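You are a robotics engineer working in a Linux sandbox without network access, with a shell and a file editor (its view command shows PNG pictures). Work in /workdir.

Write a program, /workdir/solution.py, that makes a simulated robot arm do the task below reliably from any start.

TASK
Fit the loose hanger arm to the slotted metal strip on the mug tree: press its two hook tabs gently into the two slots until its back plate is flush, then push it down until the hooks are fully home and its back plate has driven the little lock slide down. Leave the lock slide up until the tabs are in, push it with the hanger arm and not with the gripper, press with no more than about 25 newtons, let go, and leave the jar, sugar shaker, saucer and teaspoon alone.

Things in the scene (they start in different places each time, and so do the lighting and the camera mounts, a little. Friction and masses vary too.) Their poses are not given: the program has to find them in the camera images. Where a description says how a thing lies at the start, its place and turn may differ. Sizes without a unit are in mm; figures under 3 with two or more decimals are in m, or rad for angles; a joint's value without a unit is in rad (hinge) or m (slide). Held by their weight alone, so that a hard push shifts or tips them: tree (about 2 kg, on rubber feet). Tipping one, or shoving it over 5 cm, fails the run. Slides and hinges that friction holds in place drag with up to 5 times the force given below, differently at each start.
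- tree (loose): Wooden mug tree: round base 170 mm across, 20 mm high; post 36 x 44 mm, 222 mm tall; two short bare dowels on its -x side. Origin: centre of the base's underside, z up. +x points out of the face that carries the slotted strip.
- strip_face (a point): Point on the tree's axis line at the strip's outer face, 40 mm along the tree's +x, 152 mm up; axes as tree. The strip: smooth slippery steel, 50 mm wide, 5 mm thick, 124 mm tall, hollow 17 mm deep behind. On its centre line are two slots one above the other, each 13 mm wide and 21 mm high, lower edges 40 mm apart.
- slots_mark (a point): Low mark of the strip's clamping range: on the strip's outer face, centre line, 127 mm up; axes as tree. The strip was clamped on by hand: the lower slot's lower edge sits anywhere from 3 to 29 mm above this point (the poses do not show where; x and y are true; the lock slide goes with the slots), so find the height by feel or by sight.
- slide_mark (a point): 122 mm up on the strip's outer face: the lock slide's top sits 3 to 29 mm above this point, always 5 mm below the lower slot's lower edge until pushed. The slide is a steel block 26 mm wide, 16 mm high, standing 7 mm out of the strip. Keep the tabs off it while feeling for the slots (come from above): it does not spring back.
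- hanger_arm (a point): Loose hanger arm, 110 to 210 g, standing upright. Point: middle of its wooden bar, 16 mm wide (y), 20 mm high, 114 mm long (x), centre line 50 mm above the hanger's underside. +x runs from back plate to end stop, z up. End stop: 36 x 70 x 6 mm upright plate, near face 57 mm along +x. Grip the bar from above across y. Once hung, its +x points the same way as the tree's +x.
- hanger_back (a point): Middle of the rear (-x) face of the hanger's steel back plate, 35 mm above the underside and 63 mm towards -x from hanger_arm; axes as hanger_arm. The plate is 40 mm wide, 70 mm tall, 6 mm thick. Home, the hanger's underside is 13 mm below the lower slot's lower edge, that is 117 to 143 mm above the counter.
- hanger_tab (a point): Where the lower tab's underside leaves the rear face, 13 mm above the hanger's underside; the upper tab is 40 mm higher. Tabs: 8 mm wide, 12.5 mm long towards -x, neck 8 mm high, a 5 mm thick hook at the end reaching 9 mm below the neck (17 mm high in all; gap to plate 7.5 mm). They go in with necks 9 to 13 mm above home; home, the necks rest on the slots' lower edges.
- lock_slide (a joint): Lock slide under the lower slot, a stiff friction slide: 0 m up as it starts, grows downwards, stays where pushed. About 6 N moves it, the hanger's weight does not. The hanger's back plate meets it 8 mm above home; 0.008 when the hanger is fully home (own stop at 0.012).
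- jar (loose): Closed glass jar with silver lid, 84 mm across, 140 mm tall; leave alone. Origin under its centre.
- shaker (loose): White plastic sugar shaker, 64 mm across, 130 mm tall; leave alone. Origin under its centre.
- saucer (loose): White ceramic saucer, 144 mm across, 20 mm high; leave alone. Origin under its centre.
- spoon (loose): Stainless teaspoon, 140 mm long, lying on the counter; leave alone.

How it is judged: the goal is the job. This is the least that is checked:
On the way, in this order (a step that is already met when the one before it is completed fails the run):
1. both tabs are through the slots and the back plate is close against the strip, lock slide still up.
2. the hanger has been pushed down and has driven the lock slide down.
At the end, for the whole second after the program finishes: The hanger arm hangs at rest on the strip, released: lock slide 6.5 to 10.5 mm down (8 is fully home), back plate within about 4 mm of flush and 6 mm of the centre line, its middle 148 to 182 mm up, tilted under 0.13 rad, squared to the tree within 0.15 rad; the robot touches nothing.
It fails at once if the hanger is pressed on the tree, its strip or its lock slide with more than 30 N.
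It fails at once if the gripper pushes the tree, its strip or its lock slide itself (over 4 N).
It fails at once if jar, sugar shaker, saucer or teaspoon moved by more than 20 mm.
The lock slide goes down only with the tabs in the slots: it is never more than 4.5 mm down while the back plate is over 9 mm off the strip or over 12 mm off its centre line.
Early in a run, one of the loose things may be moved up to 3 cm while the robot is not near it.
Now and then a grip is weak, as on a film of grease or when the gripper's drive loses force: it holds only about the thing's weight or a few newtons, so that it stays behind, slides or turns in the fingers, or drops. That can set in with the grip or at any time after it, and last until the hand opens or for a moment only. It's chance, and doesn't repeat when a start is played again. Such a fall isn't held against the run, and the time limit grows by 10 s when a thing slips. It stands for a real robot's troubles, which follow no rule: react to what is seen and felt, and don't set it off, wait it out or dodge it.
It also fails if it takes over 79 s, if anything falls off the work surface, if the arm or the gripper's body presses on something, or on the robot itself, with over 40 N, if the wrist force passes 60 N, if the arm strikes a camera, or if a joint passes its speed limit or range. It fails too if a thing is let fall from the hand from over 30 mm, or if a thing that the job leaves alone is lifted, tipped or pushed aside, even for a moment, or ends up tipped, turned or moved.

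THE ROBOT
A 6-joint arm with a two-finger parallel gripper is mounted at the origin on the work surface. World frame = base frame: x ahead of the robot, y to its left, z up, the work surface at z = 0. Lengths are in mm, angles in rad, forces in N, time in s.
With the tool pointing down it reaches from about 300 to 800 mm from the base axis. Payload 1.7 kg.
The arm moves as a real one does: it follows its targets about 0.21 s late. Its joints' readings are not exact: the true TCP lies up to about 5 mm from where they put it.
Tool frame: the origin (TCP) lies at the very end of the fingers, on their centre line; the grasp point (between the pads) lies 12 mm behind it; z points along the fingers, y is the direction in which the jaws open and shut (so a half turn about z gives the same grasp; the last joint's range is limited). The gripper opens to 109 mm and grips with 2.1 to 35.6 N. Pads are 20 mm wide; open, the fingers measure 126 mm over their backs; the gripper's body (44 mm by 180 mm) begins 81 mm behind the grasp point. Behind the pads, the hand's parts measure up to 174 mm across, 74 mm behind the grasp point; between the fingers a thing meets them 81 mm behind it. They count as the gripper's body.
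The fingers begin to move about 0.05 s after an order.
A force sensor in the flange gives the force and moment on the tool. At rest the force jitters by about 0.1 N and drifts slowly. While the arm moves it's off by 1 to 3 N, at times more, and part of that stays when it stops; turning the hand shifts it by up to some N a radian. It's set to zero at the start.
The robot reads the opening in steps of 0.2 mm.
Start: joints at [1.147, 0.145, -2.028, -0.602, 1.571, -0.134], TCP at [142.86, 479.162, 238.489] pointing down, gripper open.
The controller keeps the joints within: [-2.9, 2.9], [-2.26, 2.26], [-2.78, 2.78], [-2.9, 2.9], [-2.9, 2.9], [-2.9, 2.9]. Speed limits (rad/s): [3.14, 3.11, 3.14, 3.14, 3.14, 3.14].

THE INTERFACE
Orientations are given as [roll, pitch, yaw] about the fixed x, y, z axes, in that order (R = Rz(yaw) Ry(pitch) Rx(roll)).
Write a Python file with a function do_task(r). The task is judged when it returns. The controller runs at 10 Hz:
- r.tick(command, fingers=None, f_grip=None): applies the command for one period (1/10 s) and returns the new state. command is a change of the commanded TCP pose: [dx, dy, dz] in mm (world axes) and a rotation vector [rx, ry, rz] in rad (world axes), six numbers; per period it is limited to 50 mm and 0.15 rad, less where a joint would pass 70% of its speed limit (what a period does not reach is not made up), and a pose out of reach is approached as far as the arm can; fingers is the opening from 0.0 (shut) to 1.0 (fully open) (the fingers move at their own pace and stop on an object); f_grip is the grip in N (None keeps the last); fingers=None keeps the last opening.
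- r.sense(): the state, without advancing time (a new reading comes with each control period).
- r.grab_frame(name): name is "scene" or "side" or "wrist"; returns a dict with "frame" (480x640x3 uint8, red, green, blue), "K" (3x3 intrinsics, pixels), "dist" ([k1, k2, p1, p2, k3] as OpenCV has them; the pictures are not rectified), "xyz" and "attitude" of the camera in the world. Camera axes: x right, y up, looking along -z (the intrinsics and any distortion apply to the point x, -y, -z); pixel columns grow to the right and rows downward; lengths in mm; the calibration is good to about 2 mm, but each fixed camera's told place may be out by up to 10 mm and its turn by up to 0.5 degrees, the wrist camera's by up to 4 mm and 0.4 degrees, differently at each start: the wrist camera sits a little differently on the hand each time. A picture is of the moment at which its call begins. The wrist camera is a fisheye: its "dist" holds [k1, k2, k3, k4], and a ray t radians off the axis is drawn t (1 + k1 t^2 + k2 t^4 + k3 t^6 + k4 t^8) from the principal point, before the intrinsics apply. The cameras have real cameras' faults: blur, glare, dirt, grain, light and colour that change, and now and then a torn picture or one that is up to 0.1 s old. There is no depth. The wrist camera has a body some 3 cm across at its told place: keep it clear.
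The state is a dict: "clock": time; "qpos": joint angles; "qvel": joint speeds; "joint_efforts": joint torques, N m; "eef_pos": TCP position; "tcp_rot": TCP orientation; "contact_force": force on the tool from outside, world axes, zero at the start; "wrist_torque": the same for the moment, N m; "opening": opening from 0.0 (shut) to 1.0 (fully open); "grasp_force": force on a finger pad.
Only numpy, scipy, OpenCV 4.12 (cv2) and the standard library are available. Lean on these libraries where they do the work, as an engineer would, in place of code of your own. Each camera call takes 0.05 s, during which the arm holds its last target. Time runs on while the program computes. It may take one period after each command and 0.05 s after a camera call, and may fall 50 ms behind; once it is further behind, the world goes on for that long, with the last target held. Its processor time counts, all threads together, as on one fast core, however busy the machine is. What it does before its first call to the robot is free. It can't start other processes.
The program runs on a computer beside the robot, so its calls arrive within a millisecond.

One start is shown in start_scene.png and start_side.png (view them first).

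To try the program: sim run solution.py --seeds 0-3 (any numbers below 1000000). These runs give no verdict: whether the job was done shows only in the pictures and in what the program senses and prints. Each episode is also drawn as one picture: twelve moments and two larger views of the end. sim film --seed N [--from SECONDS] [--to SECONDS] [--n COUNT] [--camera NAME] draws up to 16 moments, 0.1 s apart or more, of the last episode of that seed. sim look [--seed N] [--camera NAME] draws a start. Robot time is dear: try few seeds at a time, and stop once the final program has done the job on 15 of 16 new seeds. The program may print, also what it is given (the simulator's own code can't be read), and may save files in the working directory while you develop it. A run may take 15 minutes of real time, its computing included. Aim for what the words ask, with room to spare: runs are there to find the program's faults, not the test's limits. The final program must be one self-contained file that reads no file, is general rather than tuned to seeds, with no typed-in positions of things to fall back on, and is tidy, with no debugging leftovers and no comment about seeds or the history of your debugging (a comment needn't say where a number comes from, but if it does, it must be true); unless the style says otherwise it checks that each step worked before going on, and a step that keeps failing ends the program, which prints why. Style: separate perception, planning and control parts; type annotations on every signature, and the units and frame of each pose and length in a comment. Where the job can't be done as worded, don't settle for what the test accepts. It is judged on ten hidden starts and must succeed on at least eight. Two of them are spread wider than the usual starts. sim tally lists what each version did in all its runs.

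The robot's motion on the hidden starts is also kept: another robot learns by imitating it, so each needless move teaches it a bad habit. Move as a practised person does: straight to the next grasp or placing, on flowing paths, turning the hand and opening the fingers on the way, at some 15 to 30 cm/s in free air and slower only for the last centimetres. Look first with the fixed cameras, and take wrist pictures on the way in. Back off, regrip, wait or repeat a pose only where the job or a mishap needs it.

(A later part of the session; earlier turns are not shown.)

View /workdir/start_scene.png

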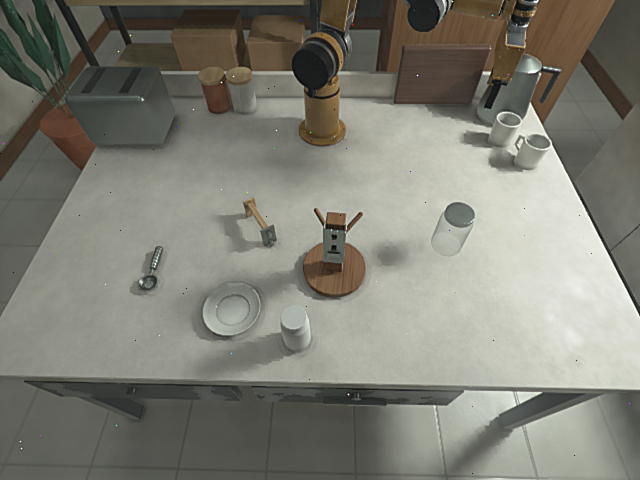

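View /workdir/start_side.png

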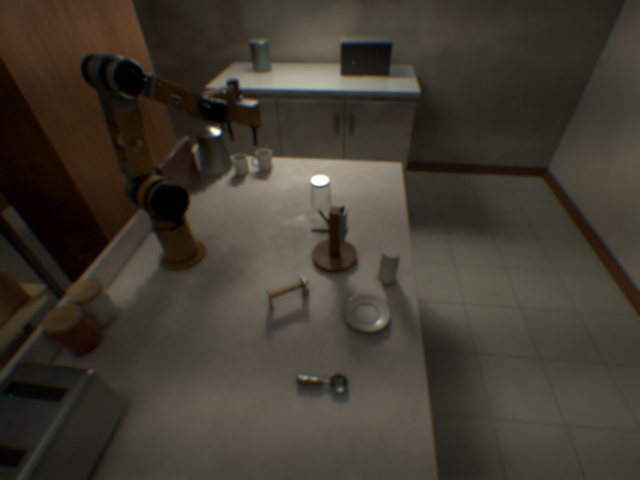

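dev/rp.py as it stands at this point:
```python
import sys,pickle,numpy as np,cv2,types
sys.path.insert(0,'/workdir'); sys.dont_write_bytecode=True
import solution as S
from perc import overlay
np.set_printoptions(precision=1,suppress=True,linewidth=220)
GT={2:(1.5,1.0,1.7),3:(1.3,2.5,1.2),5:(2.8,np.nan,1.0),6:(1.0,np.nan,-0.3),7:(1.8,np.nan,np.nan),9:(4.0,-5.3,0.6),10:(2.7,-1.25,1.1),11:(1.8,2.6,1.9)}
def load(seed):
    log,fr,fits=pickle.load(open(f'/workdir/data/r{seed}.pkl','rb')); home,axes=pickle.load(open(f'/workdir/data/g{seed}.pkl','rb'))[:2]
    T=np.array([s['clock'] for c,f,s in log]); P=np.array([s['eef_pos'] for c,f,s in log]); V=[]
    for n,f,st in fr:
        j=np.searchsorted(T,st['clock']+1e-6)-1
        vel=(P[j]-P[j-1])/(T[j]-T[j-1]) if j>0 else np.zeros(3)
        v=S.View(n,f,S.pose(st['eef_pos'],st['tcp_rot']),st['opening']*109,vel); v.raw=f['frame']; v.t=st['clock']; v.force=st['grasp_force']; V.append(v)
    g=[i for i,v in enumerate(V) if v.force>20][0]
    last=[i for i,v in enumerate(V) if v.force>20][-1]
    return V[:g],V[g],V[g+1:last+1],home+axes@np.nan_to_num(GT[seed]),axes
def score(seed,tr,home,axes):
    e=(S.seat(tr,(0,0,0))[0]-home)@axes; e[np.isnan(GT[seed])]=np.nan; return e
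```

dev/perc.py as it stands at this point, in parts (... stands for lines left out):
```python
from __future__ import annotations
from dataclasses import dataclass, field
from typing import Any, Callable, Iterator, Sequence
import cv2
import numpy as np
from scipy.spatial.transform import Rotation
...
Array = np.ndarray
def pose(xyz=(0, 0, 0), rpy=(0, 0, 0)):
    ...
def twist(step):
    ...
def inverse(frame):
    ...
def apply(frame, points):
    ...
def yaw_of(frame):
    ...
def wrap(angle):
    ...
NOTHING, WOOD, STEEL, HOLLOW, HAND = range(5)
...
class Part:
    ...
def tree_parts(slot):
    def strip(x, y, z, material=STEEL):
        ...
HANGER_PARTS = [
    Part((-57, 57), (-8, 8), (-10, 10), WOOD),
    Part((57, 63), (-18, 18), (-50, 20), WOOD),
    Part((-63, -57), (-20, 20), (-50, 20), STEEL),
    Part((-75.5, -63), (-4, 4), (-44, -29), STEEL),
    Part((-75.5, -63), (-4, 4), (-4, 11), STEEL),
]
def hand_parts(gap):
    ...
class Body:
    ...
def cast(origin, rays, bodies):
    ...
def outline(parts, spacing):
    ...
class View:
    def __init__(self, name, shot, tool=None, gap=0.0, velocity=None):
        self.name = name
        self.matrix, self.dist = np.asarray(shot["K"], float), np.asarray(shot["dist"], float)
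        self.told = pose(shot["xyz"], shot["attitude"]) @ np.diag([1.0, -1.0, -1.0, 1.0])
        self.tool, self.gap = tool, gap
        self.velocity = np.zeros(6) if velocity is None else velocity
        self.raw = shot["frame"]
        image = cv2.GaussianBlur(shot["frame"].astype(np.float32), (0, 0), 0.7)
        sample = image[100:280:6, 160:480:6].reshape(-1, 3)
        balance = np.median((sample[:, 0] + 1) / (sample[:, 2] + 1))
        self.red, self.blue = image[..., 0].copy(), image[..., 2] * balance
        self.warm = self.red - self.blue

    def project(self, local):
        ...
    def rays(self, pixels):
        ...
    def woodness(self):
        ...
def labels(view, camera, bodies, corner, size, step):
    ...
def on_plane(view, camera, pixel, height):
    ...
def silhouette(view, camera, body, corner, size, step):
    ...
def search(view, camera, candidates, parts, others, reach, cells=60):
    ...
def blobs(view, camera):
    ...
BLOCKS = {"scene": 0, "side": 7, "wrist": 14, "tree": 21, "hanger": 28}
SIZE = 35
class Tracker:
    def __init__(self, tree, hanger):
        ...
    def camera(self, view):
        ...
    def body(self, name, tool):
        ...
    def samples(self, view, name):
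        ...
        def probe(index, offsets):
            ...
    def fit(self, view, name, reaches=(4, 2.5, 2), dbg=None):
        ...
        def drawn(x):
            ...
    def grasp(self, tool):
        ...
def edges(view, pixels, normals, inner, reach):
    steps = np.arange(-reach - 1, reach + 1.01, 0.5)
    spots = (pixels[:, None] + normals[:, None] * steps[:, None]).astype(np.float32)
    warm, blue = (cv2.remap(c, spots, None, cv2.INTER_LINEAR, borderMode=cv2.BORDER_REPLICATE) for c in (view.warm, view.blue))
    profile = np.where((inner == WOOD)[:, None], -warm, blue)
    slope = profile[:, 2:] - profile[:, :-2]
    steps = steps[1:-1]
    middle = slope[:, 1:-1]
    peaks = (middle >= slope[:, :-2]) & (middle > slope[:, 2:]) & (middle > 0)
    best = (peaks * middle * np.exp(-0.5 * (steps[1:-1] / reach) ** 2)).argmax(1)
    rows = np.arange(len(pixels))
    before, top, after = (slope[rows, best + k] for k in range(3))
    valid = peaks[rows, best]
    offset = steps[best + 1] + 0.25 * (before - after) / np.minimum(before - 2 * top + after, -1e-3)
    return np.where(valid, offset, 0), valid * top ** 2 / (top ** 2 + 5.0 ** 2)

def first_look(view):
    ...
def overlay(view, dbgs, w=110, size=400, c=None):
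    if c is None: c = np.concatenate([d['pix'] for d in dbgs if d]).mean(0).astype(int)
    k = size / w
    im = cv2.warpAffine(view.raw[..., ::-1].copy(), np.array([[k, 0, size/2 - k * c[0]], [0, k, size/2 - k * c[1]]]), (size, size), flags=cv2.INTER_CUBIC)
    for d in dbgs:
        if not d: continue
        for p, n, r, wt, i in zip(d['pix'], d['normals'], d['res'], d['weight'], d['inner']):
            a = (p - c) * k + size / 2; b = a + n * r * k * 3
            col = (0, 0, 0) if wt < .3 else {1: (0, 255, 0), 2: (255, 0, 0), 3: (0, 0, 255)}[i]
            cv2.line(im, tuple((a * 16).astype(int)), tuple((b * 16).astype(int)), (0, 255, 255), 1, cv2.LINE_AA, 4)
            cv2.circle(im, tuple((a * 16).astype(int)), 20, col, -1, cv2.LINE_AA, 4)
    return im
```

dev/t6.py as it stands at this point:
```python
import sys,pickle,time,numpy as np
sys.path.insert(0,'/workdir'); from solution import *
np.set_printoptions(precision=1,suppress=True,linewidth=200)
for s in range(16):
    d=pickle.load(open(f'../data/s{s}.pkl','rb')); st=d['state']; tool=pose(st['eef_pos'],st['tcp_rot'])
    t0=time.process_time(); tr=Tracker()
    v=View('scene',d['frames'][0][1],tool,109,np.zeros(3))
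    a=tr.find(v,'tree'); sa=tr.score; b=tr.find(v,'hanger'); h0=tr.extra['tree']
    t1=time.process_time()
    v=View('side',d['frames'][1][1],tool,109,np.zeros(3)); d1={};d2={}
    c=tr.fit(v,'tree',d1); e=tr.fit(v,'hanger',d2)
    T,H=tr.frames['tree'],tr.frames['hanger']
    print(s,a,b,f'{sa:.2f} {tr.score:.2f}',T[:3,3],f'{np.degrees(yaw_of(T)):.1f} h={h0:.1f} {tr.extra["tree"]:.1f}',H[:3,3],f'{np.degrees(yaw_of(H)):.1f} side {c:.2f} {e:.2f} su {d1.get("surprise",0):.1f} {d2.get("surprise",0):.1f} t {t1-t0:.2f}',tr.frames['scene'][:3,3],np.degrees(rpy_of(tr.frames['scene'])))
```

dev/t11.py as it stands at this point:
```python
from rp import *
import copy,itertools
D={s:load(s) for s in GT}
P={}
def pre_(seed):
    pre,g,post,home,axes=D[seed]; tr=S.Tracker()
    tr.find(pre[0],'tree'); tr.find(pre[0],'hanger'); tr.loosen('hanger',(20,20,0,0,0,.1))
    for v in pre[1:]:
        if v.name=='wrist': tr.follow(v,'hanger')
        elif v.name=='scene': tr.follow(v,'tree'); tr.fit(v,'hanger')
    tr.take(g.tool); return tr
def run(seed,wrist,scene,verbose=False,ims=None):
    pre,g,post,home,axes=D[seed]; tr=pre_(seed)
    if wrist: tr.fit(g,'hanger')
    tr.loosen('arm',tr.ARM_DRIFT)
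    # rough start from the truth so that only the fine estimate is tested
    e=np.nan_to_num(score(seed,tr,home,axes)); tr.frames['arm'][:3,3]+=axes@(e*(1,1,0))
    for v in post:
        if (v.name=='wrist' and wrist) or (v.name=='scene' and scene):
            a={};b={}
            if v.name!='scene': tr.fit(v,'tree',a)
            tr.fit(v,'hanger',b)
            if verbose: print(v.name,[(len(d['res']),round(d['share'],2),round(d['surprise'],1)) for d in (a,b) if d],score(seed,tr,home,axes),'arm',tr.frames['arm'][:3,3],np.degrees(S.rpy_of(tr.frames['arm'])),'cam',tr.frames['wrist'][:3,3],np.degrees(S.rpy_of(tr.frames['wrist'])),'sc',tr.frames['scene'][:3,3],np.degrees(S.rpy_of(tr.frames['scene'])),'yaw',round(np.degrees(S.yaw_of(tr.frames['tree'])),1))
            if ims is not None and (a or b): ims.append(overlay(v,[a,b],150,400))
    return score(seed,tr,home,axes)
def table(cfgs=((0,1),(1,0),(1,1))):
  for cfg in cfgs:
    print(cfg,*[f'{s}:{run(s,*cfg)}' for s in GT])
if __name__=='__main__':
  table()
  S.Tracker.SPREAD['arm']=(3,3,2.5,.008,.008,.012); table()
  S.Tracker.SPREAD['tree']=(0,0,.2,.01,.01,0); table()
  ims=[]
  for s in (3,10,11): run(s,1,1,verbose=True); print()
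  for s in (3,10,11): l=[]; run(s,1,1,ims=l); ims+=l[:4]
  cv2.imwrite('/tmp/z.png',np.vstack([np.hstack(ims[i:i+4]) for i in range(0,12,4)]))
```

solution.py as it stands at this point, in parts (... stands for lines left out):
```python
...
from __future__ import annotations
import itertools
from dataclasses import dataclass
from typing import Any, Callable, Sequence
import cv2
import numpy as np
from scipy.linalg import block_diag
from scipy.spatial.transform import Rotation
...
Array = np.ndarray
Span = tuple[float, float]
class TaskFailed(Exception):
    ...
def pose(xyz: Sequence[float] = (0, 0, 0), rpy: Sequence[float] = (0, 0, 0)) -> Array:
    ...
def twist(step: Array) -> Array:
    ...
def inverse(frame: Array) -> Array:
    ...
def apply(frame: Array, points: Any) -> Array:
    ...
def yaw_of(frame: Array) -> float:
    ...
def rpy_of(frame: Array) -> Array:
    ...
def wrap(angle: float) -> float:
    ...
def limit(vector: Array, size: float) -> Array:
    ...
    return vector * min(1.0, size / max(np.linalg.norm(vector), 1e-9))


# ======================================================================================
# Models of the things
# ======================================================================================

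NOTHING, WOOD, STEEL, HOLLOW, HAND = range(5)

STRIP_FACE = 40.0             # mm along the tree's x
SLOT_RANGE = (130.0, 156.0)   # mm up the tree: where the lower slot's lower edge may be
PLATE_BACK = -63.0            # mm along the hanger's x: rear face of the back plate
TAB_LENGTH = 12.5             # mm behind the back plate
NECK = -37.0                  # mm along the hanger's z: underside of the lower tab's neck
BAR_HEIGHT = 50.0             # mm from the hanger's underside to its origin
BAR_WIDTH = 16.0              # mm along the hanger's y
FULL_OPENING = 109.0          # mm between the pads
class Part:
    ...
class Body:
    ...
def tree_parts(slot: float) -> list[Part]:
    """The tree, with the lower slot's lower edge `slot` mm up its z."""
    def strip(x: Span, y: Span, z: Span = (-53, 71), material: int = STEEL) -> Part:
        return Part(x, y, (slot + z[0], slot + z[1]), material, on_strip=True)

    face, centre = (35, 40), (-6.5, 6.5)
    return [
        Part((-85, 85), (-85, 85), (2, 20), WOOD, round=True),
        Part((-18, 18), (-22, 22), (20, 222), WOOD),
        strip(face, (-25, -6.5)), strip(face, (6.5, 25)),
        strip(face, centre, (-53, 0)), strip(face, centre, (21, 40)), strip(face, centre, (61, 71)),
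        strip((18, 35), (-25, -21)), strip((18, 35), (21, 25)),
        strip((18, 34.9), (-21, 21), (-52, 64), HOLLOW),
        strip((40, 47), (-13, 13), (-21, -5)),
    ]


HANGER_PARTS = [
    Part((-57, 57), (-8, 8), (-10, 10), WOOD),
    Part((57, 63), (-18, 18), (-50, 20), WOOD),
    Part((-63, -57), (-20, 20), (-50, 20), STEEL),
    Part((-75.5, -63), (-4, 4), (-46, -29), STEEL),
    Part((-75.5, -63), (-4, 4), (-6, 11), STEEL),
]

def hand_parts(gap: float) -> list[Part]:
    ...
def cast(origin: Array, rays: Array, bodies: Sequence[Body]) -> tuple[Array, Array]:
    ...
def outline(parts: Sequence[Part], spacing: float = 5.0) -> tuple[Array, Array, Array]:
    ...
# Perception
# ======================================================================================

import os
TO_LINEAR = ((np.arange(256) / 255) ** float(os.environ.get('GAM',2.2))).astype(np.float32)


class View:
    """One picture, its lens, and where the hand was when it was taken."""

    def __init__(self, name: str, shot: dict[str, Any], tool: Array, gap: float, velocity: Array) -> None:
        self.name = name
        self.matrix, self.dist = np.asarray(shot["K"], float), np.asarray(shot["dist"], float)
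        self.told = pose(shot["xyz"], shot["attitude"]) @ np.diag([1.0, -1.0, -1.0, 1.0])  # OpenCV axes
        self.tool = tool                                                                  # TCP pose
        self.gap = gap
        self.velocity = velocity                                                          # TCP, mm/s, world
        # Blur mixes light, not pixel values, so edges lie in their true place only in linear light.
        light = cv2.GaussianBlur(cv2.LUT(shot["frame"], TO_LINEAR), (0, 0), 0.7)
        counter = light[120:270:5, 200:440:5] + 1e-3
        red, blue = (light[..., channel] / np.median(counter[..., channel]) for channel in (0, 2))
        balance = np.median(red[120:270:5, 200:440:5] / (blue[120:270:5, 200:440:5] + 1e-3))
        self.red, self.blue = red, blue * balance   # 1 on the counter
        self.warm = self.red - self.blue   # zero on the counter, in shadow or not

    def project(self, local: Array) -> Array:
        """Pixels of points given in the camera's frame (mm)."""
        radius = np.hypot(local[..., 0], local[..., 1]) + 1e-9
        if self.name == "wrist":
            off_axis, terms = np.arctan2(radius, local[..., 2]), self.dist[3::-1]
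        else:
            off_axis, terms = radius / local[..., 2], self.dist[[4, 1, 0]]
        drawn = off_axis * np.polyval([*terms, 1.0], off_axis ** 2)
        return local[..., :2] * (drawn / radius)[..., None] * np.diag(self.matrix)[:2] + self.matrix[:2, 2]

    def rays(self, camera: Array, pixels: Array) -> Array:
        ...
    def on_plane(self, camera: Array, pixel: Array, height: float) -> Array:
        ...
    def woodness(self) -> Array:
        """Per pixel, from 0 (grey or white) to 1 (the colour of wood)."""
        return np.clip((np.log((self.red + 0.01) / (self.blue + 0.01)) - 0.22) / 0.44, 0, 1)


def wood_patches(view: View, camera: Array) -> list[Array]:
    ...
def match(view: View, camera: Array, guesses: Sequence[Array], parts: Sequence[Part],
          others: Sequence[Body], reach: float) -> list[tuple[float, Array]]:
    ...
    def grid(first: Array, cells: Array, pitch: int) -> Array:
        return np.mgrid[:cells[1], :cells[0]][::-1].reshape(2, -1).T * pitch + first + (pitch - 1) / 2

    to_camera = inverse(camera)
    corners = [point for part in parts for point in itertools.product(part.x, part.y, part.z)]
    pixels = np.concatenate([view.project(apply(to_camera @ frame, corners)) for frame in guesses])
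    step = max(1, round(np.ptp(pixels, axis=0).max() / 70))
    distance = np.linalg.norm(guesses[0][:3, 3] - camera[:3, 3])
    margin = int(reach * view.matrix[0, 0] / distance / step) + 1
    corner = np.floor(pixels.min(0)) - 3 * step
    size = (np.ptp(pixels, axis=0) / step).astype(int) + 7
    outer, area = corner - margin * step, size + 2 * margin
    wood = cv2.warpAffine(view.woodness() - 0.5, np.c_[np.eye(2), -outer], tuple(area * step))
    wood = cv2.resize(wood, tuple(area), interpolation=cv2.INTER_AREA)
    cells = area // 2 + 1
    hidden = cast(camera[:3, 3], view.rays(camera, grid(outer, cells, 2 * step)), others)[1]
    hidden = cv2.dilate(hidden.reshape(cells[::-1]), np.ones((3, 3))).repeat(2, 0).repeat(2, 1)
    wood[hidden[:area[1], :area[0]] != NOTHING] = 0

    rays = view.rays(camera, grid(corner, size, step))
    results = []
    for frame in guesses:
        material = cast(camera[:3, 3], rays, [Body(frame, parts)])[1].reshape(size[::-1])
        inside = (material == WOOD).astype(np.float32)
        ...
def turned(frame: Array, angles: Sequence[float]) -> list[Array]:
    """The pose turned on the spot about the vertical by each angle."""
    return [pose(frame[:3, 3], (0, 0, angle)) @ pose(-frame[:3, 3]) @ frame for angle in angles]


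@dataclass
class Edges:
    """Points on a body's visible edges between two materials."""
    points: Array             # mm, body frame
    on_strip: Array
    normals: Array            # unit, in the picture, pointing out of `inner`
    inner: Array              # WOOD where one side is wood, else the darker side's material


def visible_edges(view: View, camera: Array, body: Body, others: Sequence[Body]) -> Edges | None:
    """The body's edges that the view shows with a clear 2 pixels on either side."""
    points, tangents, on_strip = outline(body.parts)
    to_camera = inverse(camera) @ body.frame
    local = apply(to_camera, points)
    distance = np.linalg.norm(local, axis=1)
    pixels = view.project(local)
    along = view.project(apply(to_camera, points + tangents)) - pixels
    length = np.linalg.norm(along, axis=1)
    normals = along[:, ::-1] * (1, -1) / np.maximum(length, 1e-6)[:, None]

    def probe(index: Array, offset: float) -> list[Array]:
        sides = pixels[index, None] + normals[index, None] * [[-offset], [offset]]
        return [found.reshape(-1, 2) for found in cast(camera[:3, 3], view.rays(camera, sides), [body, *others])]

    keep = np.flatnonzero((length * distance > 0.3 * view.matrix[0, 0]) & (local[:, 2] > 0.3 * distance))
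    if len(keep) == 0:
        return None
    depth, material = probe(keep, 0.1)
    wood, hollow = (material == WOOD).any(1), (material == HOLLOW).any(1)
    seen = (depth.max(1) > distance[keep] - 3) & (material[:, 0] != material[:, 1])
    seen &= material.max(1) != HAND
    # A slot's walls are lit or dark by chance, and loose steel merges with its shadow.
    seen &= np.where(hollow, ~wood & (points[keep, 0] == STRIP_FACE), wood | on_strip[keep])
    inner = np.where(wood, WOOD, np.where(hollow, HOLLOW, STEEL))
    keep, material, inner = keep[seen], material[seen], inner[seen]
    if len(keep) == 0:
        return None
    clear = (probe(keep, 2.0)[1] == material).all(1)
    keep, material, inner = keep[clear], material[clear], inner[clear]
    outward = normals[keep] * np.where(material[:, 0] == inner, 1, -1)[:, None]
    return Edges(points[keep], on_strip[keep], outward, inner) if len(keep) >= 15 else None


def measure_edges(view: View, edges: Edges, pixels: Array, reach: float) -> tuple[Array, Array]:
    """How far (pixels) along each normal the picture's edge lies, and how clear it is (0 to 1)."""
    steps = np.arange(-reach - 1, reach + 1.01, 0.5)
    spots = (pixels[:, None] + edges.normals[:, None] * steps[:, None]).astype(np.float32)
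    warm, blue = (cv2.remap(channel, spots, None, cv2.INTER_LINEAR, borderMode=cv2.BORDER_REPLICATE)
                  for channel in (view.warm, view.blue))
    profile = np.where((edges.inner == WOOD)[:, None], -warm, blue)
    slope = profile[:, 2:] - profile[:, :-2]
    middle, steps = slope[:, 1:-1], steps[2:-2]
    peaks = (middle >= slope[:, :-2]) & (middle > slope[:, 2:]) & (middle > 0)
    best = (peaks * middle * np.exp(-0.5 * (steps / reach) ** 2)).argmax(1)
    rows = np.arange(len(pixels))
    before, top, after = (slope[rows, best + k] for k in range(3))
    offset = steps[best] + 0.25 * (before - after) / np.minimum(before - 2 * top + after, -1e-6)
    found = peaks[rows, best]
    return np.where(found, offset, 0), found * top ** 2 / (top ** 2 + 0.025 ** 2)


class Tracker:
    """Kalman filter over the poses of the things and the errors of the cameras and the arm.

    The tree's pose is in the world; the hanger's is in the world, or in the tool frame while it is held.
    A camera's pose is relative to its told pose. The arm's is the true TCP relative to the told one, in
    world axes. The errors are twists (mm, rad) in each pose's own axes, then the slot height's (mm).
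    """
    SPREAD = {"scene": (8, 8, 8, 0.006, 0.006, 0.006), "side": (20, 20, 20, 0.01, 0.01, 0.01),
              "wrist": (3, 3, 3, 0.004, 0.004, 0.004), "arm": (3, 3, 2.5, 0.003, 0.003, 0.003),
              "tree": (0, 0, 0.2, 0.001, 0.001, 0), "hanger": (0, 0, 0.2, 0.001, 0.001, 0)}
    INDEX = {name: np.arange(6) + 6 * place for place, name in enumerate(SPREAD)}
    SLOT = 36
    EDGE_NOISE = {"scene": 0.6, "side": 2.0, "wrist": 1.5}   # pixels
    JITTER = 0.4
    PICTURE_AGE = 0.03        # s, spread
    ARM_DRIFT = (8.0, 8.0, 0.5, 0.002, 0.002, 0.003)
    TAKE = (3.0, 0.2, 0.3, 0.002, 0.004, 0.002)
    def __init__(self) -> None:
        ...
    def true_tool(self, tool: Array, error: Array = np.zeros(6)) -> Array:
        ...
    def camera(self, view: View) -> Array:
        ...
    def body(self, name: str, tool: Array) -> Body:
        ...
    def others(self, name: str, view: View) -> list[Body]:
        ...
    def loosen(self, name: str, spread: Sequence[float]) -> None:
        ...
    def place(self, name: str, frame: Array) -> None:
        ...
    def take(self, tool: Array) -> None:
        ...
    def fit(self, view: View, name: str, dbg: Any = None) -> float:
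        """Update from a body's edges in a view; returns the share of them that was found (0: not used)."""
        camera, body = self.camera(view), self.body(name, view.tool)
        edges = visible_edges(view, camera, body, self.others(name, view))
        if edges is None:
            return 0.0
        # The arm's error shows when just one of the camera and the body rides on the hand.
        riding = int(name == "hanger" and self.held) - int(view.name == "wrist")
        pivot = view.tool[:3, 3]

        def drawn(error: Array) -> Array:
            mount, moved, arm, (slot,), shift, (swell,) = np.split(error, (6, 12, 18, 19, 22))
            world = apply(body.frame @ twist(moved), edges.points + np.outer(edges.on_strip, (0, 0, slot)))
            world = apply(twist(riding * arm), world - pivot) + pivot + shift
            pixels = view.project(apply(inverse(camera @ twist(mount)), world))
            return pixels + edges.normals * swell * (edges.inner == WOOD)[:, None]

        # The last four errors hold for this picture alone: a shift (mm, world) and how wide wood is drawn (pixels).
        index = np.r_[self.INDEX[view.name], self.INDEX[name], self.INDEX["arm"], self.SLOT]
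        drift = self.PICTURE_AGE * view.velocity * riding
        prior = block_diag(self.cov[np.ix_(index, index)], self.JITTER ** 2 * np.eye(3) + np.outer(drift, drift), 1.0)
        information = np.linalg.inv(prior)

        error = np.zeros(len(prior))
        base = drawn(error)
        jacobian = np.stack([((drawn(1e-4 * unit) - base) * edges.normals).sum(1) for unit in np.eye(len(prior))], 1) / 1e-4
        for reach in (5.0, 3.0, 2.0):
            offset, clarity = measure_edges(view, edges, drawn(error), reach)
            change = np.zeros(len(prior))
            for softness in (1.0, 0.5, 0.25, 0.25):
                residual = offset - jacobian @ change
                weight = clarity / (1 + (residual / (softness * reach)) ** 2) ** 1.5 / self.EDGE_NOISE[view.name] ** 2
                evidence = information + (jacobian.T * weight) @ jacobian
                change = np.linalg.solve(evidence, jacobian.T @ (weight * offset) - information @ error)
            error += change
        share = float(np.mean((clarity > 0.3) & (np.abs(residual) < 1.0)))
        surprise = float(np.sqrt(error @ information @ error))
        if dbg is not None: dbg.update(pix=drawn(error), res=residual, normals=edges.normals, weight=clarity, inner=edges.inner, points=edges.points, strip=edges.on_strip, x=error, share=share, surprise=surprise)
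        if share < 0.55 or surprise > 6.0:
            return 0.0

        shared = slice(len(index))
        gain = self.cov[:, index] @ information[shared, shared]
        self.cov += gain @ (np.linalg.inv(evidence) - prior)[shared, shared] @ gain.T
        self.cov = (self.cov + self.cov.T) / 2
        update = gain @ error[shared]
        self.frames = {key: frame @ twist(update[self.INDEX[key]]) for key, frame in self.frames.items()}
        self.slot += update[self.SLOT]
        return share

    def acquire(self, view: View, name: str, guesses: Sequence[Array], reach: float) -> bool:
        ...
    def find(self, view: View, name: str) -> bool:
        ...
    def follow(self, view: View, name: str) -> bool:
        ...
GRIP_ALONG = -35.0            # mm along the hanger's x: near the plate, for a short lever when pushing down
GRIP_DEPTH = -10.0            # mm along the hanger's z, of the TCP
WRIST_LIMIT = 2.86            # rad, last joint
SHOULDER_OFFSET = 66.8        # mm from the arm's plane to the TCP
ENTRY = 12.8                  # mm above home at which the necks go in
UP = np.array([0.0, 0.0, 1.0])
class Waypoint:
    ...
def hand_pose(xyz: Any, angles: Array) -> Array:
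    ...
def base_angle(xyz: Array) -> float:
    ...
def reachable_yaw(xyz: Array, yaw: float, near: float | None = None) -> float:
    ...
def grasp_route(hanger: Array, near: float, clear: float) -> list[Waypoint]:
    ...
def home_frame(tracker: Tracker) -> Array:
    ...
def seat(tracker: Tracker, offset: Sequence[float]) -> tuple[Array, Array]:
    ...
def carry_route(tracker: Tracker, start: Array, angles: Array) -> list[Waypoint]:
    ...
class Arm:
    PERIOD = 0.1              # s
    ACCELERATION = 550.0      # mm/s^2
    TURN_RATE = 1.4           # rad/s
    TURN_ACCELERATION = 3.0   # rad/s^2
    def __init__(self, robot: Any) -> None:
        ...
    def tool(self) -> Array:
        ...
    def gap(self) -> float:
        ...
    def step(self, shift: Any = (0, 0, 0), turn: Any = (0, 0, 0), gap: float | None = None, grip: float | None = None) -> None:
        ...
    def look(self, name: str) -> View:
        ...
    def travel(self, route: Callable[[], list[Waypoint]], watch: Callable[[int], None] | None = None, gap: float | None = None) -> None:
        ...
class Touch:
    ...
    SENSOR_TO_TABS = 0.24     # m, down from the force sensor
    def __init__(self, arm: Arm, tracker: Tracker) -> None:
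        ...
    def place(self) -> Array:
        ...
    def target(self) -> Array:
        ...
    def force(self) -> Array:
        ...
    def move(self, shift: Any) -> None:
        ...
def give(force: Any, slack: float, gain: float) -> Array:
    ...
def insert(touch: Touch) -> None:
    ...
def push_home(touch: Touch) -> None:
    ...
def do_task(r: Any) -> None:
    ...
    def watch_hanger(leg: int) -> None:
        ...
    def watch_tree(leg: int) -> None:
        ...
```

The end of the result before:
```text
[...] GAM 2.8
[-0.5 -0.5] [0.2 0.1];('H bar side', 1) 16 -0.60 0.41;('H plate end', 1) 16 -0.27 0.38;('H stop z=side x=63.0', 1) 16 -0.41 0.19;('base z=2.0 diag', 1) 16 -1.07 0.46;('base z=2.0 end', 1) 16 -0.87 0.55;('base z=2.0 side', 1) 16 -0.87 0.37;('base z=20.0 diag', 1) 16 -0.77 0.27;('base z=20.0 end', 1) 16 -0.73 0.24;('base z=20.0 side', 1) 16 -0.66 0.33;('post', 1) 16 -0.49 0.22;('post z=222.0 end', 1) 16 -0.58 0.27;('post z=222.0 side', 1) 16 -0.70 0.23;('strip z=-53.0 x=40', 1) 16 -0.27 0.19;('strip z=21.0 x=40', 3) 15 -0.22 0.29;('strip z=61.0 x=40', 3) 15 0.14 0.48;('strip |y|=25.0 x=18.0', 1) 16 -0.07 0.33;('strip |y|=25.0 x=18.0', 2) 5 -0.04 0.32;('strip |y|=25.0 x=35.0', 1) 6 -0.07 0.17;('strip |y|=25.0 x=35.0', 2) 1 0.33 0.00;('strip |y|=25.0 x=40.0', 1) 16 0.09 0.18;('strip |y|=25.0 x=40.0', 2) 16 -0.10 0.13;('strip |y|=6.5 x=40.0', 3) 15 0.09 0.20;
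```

```bash
cd /workdir; python3 - <<'E'
s=open('solution.py').read()
a=s.index('        # Blur mixes light'); b=s.index('    def project(')
s=s[:a]+'''        image = cv2.GaussianBlur(shot["frame"].astype(np.float32), (0, 0), 0.7)
        counter = image[120:270:5, 200:440:5]
        balance = np.median((counter[..., 0] + 1) / (counter[..., 2] + 1))
        self.red, self.blue = image[..., 0].copy(), image[..., 2] * balance
        self.warm = self.red - self.blue   # zero on the counter, in shadow or not

'''+s[b:]
a=s.index("import os\n"); b=s.index("class View:"); s=s[:a]+s[b:]
s=s.replace("(np.log((self.red + 0.01) / (self.blue + 0.01)) - 0.22) / 0.44","(np.log((self.red + 8) / (self.blue + 8)) - 0.10) / 0.20")
s=s.replace("top ** 2 + 0.025 ** 2","top ** 2 + 5.0 ** 2")
s=s.replace('''    inner: Array              # WOOD where one side is wood, else the darker side's material
''','''    inner: Array              # WOOD where one side is wood, else the darker side's material
    outer: Array              # the other side's material
''')
s=s.replace("return Edges(points[keep], on_strip[keep], outward, inner)","return Edges(points[keep], on_strip[keep], outward, inner, material.sum(1) - inner)")
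s=s.replace("shift, (swell,) =","shift, swell =").replace("edges.normals * swell * (edges.inner == WOOD)[:, None]","edges.normals * (swell @ kinds)[:, None]")
s=s.replace("        pivot = view.tool[:3, 3]\n","        pivot = view.tool[:3, 3]\n        kinds = np.array([(edges.inner == WOOD) & (edges.outer == outer) for outer in (NOTHING, STEEL)])\n")
s=s.replace("np.outer(drift, drift), 1.0)","np.outer(drift, drift), 1.0, 0.25)")
s=s.replace("Part((-85, 85), (-85, 85), (2, 20), WOOD, round=True)","Part((-85, 85), (-85, 85), (2, 20), WOOD, round=True)")
s=s.replace('"arm": (3, 3, 2.5, 0.003, 0.003, 0.003)','"arm": (3, 3, 2.5, 0.008, 0.008, 0.015)')
open('solution.py','w').write(s)
E
cd dev; sed -i "s/elif v.name=='scene': tr.follow(v,'tree'); tr.fit(v,'hanger')/elif v.name=='scene': tr.follow(v,'tree')/; s/if v.name=='wrist': tr.follow(v,'hanger')/if v.name=='wrist': tr.acquire(v,'hanger',[tr.frames['hanger']],50)/" t11.py
cat > t13.py <<'E'
from t11 import *
def cams():
    o=[];hs=[]
    for s in range(16):
        d=pickle.load(open(f'../data/s{s}.pkl','rb')); st=d['state']; tool=S.pose(st['eef_pos'],st['tcp_rot'])
        v=S.View('scene',d['frames'][0][1],tool,109,np.zeros(3)); tr=S.Tracker(); tr.find(v,'tree'); tr.find(v,'hanger'); o.append(tr.frames['scene'][:3,3]); hs.append(tr.slot)
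    print('cam',np.mean(o,0),np.std(o,0),np.array(hs))
cams(); table()
tp=S.tree_parts
def tp2(h):
    p=tp(h); p[0]=S.Part((-84.5,84.5),(-84.5,84.5),(2,20),1,True); return p
S.tree_parts=tp2; cams(); table()
S.Tracker.EDGE_NOISE['scene']=.35; table()
S.Tracker.JITTER=.15; table()
S.Tracker.PICTURE_AGE=.01; table()
E
python3 t13.py
```

```text
cam [ 0.1 -0.5 -1.9] [0.4 1.4 2.6] [152.7 131.4 145.5 132.4 143.7 155.6 132.9 140.9 141.9 141.6 154.  144.3 151.6 154.5 144.4 154.1]
(0, 1) 2:[-0.8 -0.9 -1.7] 3:[ 0.2 -1.  -0.6] 5:[-0.4  nan -0.3] 6:[-0.2  nan -0.6] 7:[-1.1  nan  nan] 9:[ 1.7 -2.  -0.3] 10:[-0.5  1.3 -0.6] 11:[-0.7 -1.9 -1.8]
(1, 0) 2:[-0.8 -1.5 -1.7] 3:[-3.4  0.4 -0.6] 5:[-0.9  nan -0.2] 6:[-3.3  nan -0.8] 7:[-5.1  nan  nan] 9:[ 0.8 -2.7 -0.4] 10:[-0.7  1.6 -0.6] 11:[-2.7 -2.5 -1.9]
(1, 1) 2:[-0.9 -0.9 -1.8] 3:[-0.2 -0.9 -0.8] 5:[-0.4  nan -0.3] 6:[-0.7  nan -0.8] 7:[-1.5  nan  nan] 9:[ 1.4 -2.3 -0.4] 10:[-0.6  1.6 -0.7] 11:[-1.  -2.  -1.8]
cam [ 0.1 -1.  -2.3] [0.3 1.5 2.8] [153.1 132.  145.9 132.7 143.9 155.8 133.3 141.2 142.3 141.9 154.3 144.4 152.4 154.8 145.  154.4]
(0, 1) 2:[-0.1 -0.6 -1.3] 3:[ 0.4 -0.8 -0.4] 5:[-0. nan -0.] 6:[ 0.4  nan -0.2] 7:[-0.8  nan  nan] 9:[ 2.3 -1.8 -0.1] 10:[ 0.1  1.4 -0.3] 11:[-0.2 -1.6 -1.5]
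(1, 0) 2:[-1.  -0.6 -1.2] 3:[-2.8  0.5 -0.4] 5:[-0.4  nan  0. ] 6:[-2.9  nan -0.4] 7:[-5. nan nan] 9:[ 1.3 -2.6 -0.2] 10:[-0.6  1.6 -0.3] 11:[-2.3 -1.9 -1.6]
(1, 1) 2:[-0.2 -0.6 -1.4] 3:[ 0.  -0.7 -0.6] 5:[-0. nan -0.] 6:[ 0.   nan -0.4] 7:[-1.2  nan  nan] 9:[ 2.1 -2.1 -0.2] 10:[ 0.1  1.7 -0.3] 11:[-0.6 -1.6 -1.6]
(0, 1) 2:[-0.6 -1.2 -1.4] 3:[-0.8 -1.  -0.9] 5:[0.1 nan 0.1] 6:[ 0.5  nan -0.5] 7:[-0.7  nan  nan] 9:[ 2.1 -1.9 -0.4] 10:[-0.   1.1 -0.3] 11:[-0.4 -1.5 -1.3]
(1, 0) 2:[-0.7 -1.6 -1.2] 3:[-3.2  1.  -0.6] 5:[-0.4  nan  0.3] 6:[-2.7  nan -0.6] 7:[-3.9  nan  nan] 9:[ 1.1 -2.7 -0.3] 10:[-0.3  2.  -0.3] 11:[-2.2 -2.1 -1.5]
(1, 1) 2:[-0.7 -1.2 -1.5] 3:[-1.1 -0.8 -1.1] 5:[0.1 nan 0.2] 6:[ 0.3  nan -0.6] 7:[-1.2  nan  nan] 9:[ 1.8 -1.9 -0.7] 10:[-0.1  1.3 -0.4] 11:[-0.5 -1.5 -1.4]
(0, 1) 2:[-0.6 -1.1 -1.4] 3:[-1.  -1.1 -1. ] 5:[0.1 nan 0. ] 6:[ 0.5  nan -0.5] 7:[-0.6  nan  nan] 9:[ 2.3 -1.7 -0.4] 10:[-0.2  1.2 -0.3] 11:[-0.4 -1.5 -1.3]
(1, 0) 2:[-0.7 -1.5 -1.2] 3:[-2.9  1.1 -0.6] 5:[-0.2  nan  0.1] 6:[-2.5  nan -0.6] 7:[-4.4  nan  nan] 9:[ 1.2 -2.6 -0.2] 10:[-0.3  1.7 -0.3] 11:[-2.7 -2.  -1.5]
(1, 1) 2:[-0.6 -1.2 -1.5] 3:[-1.  -0.9 -1.1] 5:[0.2 nan 0. ] 6:[ 0.3  nan -0.6] 7:[-1. nan nan] 9:[ 1.9 -1.8 -0.6] 10:[-0.2  1.3 -0.4] 11:[-0.5 -1.5 -1.4]
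(0, 1) 2:[-0.6 -1.2 -1.4] 3:[-0.9 -1.1 -0.9] 5:[0.1 nan 0. ] 6:[ 0.5  nan -0.5] 7:[-0.5  nan  nan] 9:[ 2.2 -1.7 -0.4] 10:[-0.2  1.2 -0.3] 11:[-0.3 -1.4 -1.4]
(1, 0) 2:[-0.5 -1.7 -1.2] 3:[-3.   1.2 -0.6] 5:[-0.2  nan  0.2] 6:[-2.6  nan -0.6] 7:[-3.8  nan  nan] 9:[ 1.4 -2.6 -0.2] 10:[-0.7  1.7 -0.3] 11:[-2.3 -2.  -1.6]
(1, 1) 2:[-0.6 -1.3 -1.5] 3:[-0.9 -0.9 -1.1] 5:[0.1 nan 0.1] 6:[ 0.3  nan -0.6] 7:[-0.8  nan  nan] 9:[ 1.9 -1.8 -0.6] 10:[-0.3  1.3 -0.4] 11:[-0.4 -1.4 -1.4]
```

```bash
cd /workdir; cp solution.py /tmp/sol_a.py; python3 - <<'E'
s=open('solution.py').read()
s=s.replace("NOTHING, WOOD, STEEL, HOLLOW, HAND = range(5)","NOTHING, WOOD, STEEL, HOLLOW, PALE, HAND = range(6)")
s=s.replace("    Part((-57, 57), (-8, 8), (-10, 10), WOOD),\n","    Part((-57, 57), (-8, 8), (-10, 9.9), WOOD),\n    Part((-57, 57), (-8, 8), (9.9, 10), PALE),\n")
s=s.replace("inside = (material == WOOD).astype","inside = np.isin(material, (WOOD, PALE)).astype")
s=s.replace("Part((-85, 85), (-85, 85), (2, 20)","Part((-84.5, 84.5), (-84.5, 84.5), (2, 20)")
s=s.replace("    wood, hollow = (material == WOOD).any(1), (material == HOLLOW).any(1)\n","""    lit = (np.sort(material, axis=1) == (WOOD, PALE)).all(1)
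    wood, hollow = np.isin(material, (WOOD, PALE)).any(1), (material == HOLLOW).any(1)
""")
s=s.replace("    inner = np.where(wood, WOOD, np.where(hollow, HOLLOW, STEEL))\n","""    inner = np.where(wood, np.where((material == WOOD).any(1), WOOD, PALE), np.where(hollow, HOLLOW, STEEL))
    seen &= ~lit | ((np.abs(tangents[keep, 0]) > 0) & (points[keep, 2] == 10) & (np.abs(points[keep, 0]) < 45))
""")
s=s.replace("    profile = np.where((edges.inner == WOOD)[:, None], -warm, blue)","    profile = np.where((edges.outer == PALE)[:, None], warm + blue, np.where(np.isin(edges.inner, (WOOD, PALE))[:, None], -warm, blue))")
s=s.replace("kinds = np.array([(edges.inner == WOOD) & (edges.outer == outer) for outer in (NOTHING, STEEL)])","kinds = np.array([np.isin(edges.inner, (WOOD, PALE)) & (edges.outer == outer) for outer in (NOTHING, STEEL, PALE)])")
s=s.replace("1.0, 0.25)","1.0, 0.25, 0.25)")
open('solution.py','w').write(s)
E
cd dev; sed -i 's/{1: (0, 255, 0), 2: (255, 0, 0), 3: (0, 0, 255)}/{1: (0, 255, 0), 2: (255, 0, 0), 3: (0, 0, 255), 4:(255,0,255)}/' perc.py
cat > t14.py <<'E'
from t11 import *
table(); S.Tracker.EDGE_NOISE['scene']=.35; table()
ims=[]
for s in (3,10,11): l=[]; run(s,0,1,ims=l); ims+=l[-4:]
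cv2.imwrite('/tmp/z.png',np.vstack([np.hstack(ims[i:i+4]) for i in range(0,12,4)]))
E
sed -i 's/overlay(v,\[a,b\],150,400)/overlay(v,[a,b],90,400)/' t11.py; python3 t14.py
```

View /tmp/z.png

```text
(0, 1) 2:[-0.3 -1.2 -1.3] 3:[ 1.3 -3.1 -0.6] 5:[0.5 nan 0. ] 6:[ 0.3  nan -0.2] 7:[-0. nan nan] 9:[ 1.5 -3.  -0.2] 10:[ 0.2 -0.9 -0.4] 11:[-0.2 -1.8 -1.6]
(1, 0) 2:[-0.1 -0.8 -1.3] 3:[-1.4  1.1 -0.5] 5:[-0.3  nan  0. ] 6:[-2.4  nan -0.4] 7:[-7.3  nan  nan] 9:[ 2.  -2.2 -0.2] 10:[-0.3  1.8 -0.4] 11:[-2.2 -1.9 -1.6]
(1, 1) 2:[-0.4 -1.  -1.5] 3:[ 1.  -2.5 -0.8] 5:[ 0.3  nan -0. ] 6:[-0.2  nan -0.3] 7:[-0.9  nan  nan] 9:[ 1.5 -2.7 -0.4] 10:[-0.1 -0.4 -0.5] 11:[-0.5 -1.8 -1.6]
(0, 1) 2:[-0.2 -2.1 -1.6] 3:[ 0.2 -3.1 -1.3] 5:[-0.4  nan  0.7] 6:[ 0.4  nan -0.4] 7:[-3.3  nan  nan] 9:[ 5.8 -3.1 -1.6] 10:[ 0.6 -1.  -0.4] 11:[-0.2 -1.3 -1.4]
(1, 0) 2:[-0.2 -1.3 -1.3] 3:[-2.   1.3 -0.7] 5:[-0.3  nan  0.2] 6:[-2.1  nan -0.6] 7:[-7. nan nan] 9:[ 2.1 -2.2 -0.2] 10:[-0.3  1.7 -0.3] 11:[-2.6 -1.9 -1.5]
(1, 1) 2:[-0.7 -2.  -1.7] 3:[-0.1 -2.7 -1.5] 5:[-1.7  nan  0.7] 6:[ 0.1  nan -0.6] 7:[-2.2  nan  nan] 9:[ 1.2 -3.  -0.8] 10:[ 0.1 -0.7 -0.6] 11:[-0.4 -1.4 -1.5]
```

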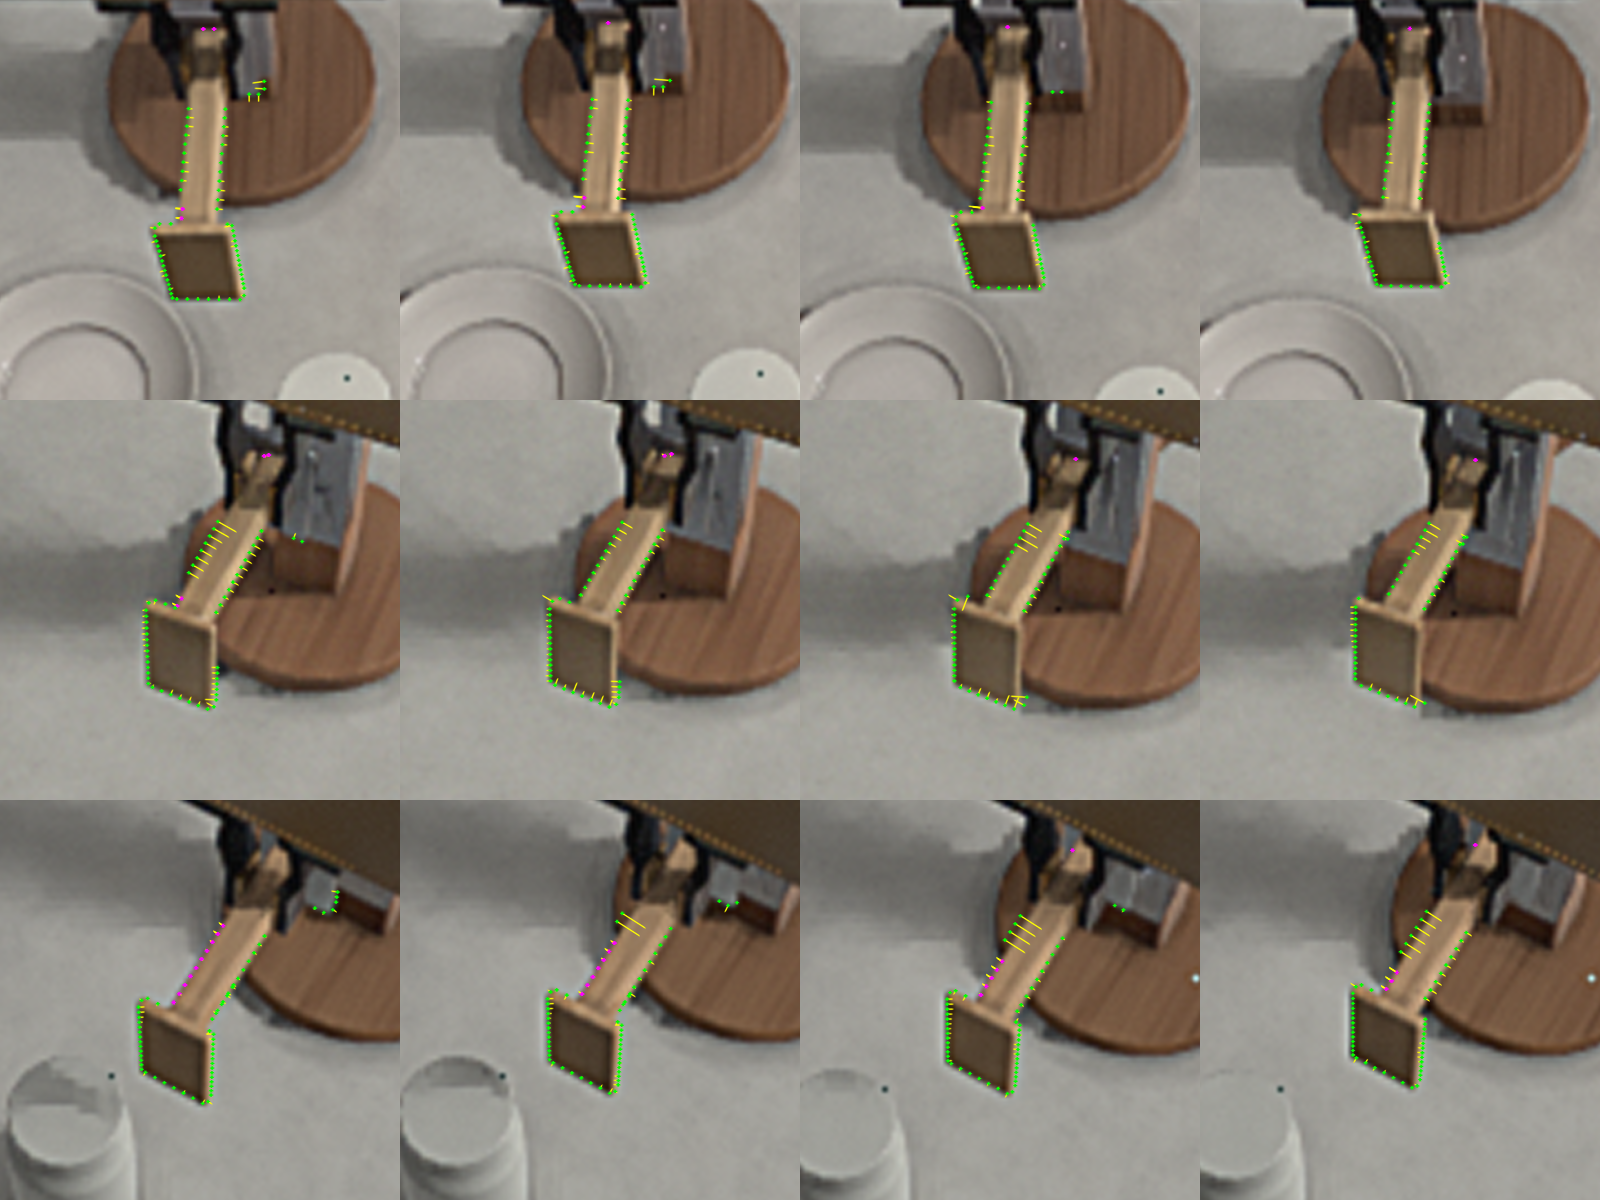

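```bash
cd /workdir; cp /tmp/sol_a.py solution.py; sed -i 's/Part((-85, 85), (-85, 85), (2, 20)/Part((-84.5, 84.5), (-84.5, 84.5), (2, 20)/' solution.py; cd dev; cat > t15.py <<'E'
from rp import *
# centre of mass from the moment before and after lifting
for s in (2,3,5,6,7,9,10,11):
    log,fr,fits=pickle.load(open(f'../data/r{s}.pkl','rb')); st=[x[2] for x in log]
    g=[i for i,x in enumerate(st) if x['grasp_force']>20][0]; R=S.pose(rpy=st[g]['tcp_rot'])[:3,:3]
    a=st[g-7:g-1]; b=st[g+5:g+10]
    dM=np.mean([x['wrist_torque'] for x in b],0)-np.mean([x['wrist_torque'] for x in a],0); dF=np.mean([x['contact_force'] for x in b],0)-np.mean([x['contact_force'] for x in a],0)
    print(s,round(-(dM@R)[1],3),dF[2].round(1))
# dowel tips by triangulating over starts
def tr_(s):
    d=pickle.load(open(f'../data/s{s}.pkl','rb')); st=d['state']; v=S.View('scene',d['frames'][0][1],S.pose(st['eef_pos'],st['tcp_rot']),109,np.zeros(3)); tr=S.Tracker(); tr.find(v,'tree'); tr.find(v,'hanger'); v.raw=d['frames'][0][1]['frame']; return tr,v
def tri(obs):
    A=np.zeros((3,3));b=np.zeros(3)
    for s,px in obs:
        tr,v=tr_(s); c=S.inverse(tr.frames['tree'])@tr.camera(v); d=v.rays(c,np.array(px))[0]; M=np.eye(3)-np.outer(d,d); A+=M;b+=M@c[:3,3]
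    return np.linalg.solve(A,b)
z=lambda c,p,k:(c[0]-45+(p[0]-405*k)/4.5-.5,c[1]-55+p[1]/4.5-.5)
print(tri([(1,z((255,238),(55,95),0)),(8,z((415,230),(517,80),1)),(12,z((220,240),(948,45),2)),(2,z((365,230),(1382,33),3))]))
print(tri([(1,z((255,238),(257,36),0)),(8,z((415,230),(705,55),1)),(12,z((220,240),(1123,110),2)),(2,z((365,230),(1570,100),3))]))
ims=[]
for s in range(16):
    tr,v=tr_(s); H=tr.frames['hanger']
    X,Y=np.meshgrid(np.arange(-200,200,1.33),np.arange(-200,200,1.33),indexing='ij')
    P=S.apply(H,np.stack([X,Y,0*X+85],-1)); im=cv2.remap(v.raw[...,::-1].copy(),v.project(S.apply(S.inverse(tr.camera(v)),P)).astype(np.float32),None,cv2.INTER_CUBIC)
    cv2.rectangle(im,(150-68,150-6-17),(150+68,150-6+17),(0,0,255)); cv2.putText(im,str(s),(3,15),0,.5,(0,0,255)); ims.append(im)
cv2.imwrite('/tmp/z.png',np.vstack([np.hstack(ims[i*4:i*4+4]) for i in range(4)]))
E
python3 t15.py
```

View /tmp/z.png

```text
2 0.051 -2.4
3 0.055 -2.8
5 0.032 -2.3
6 0.028 -1.4
7 0.058 -2.6
9 0.03 -2.7
10 0.027 -2.5
11 0.037 -3.1
[-66.9 -57.  166.7]
[-69.2  55.  164.9]
```

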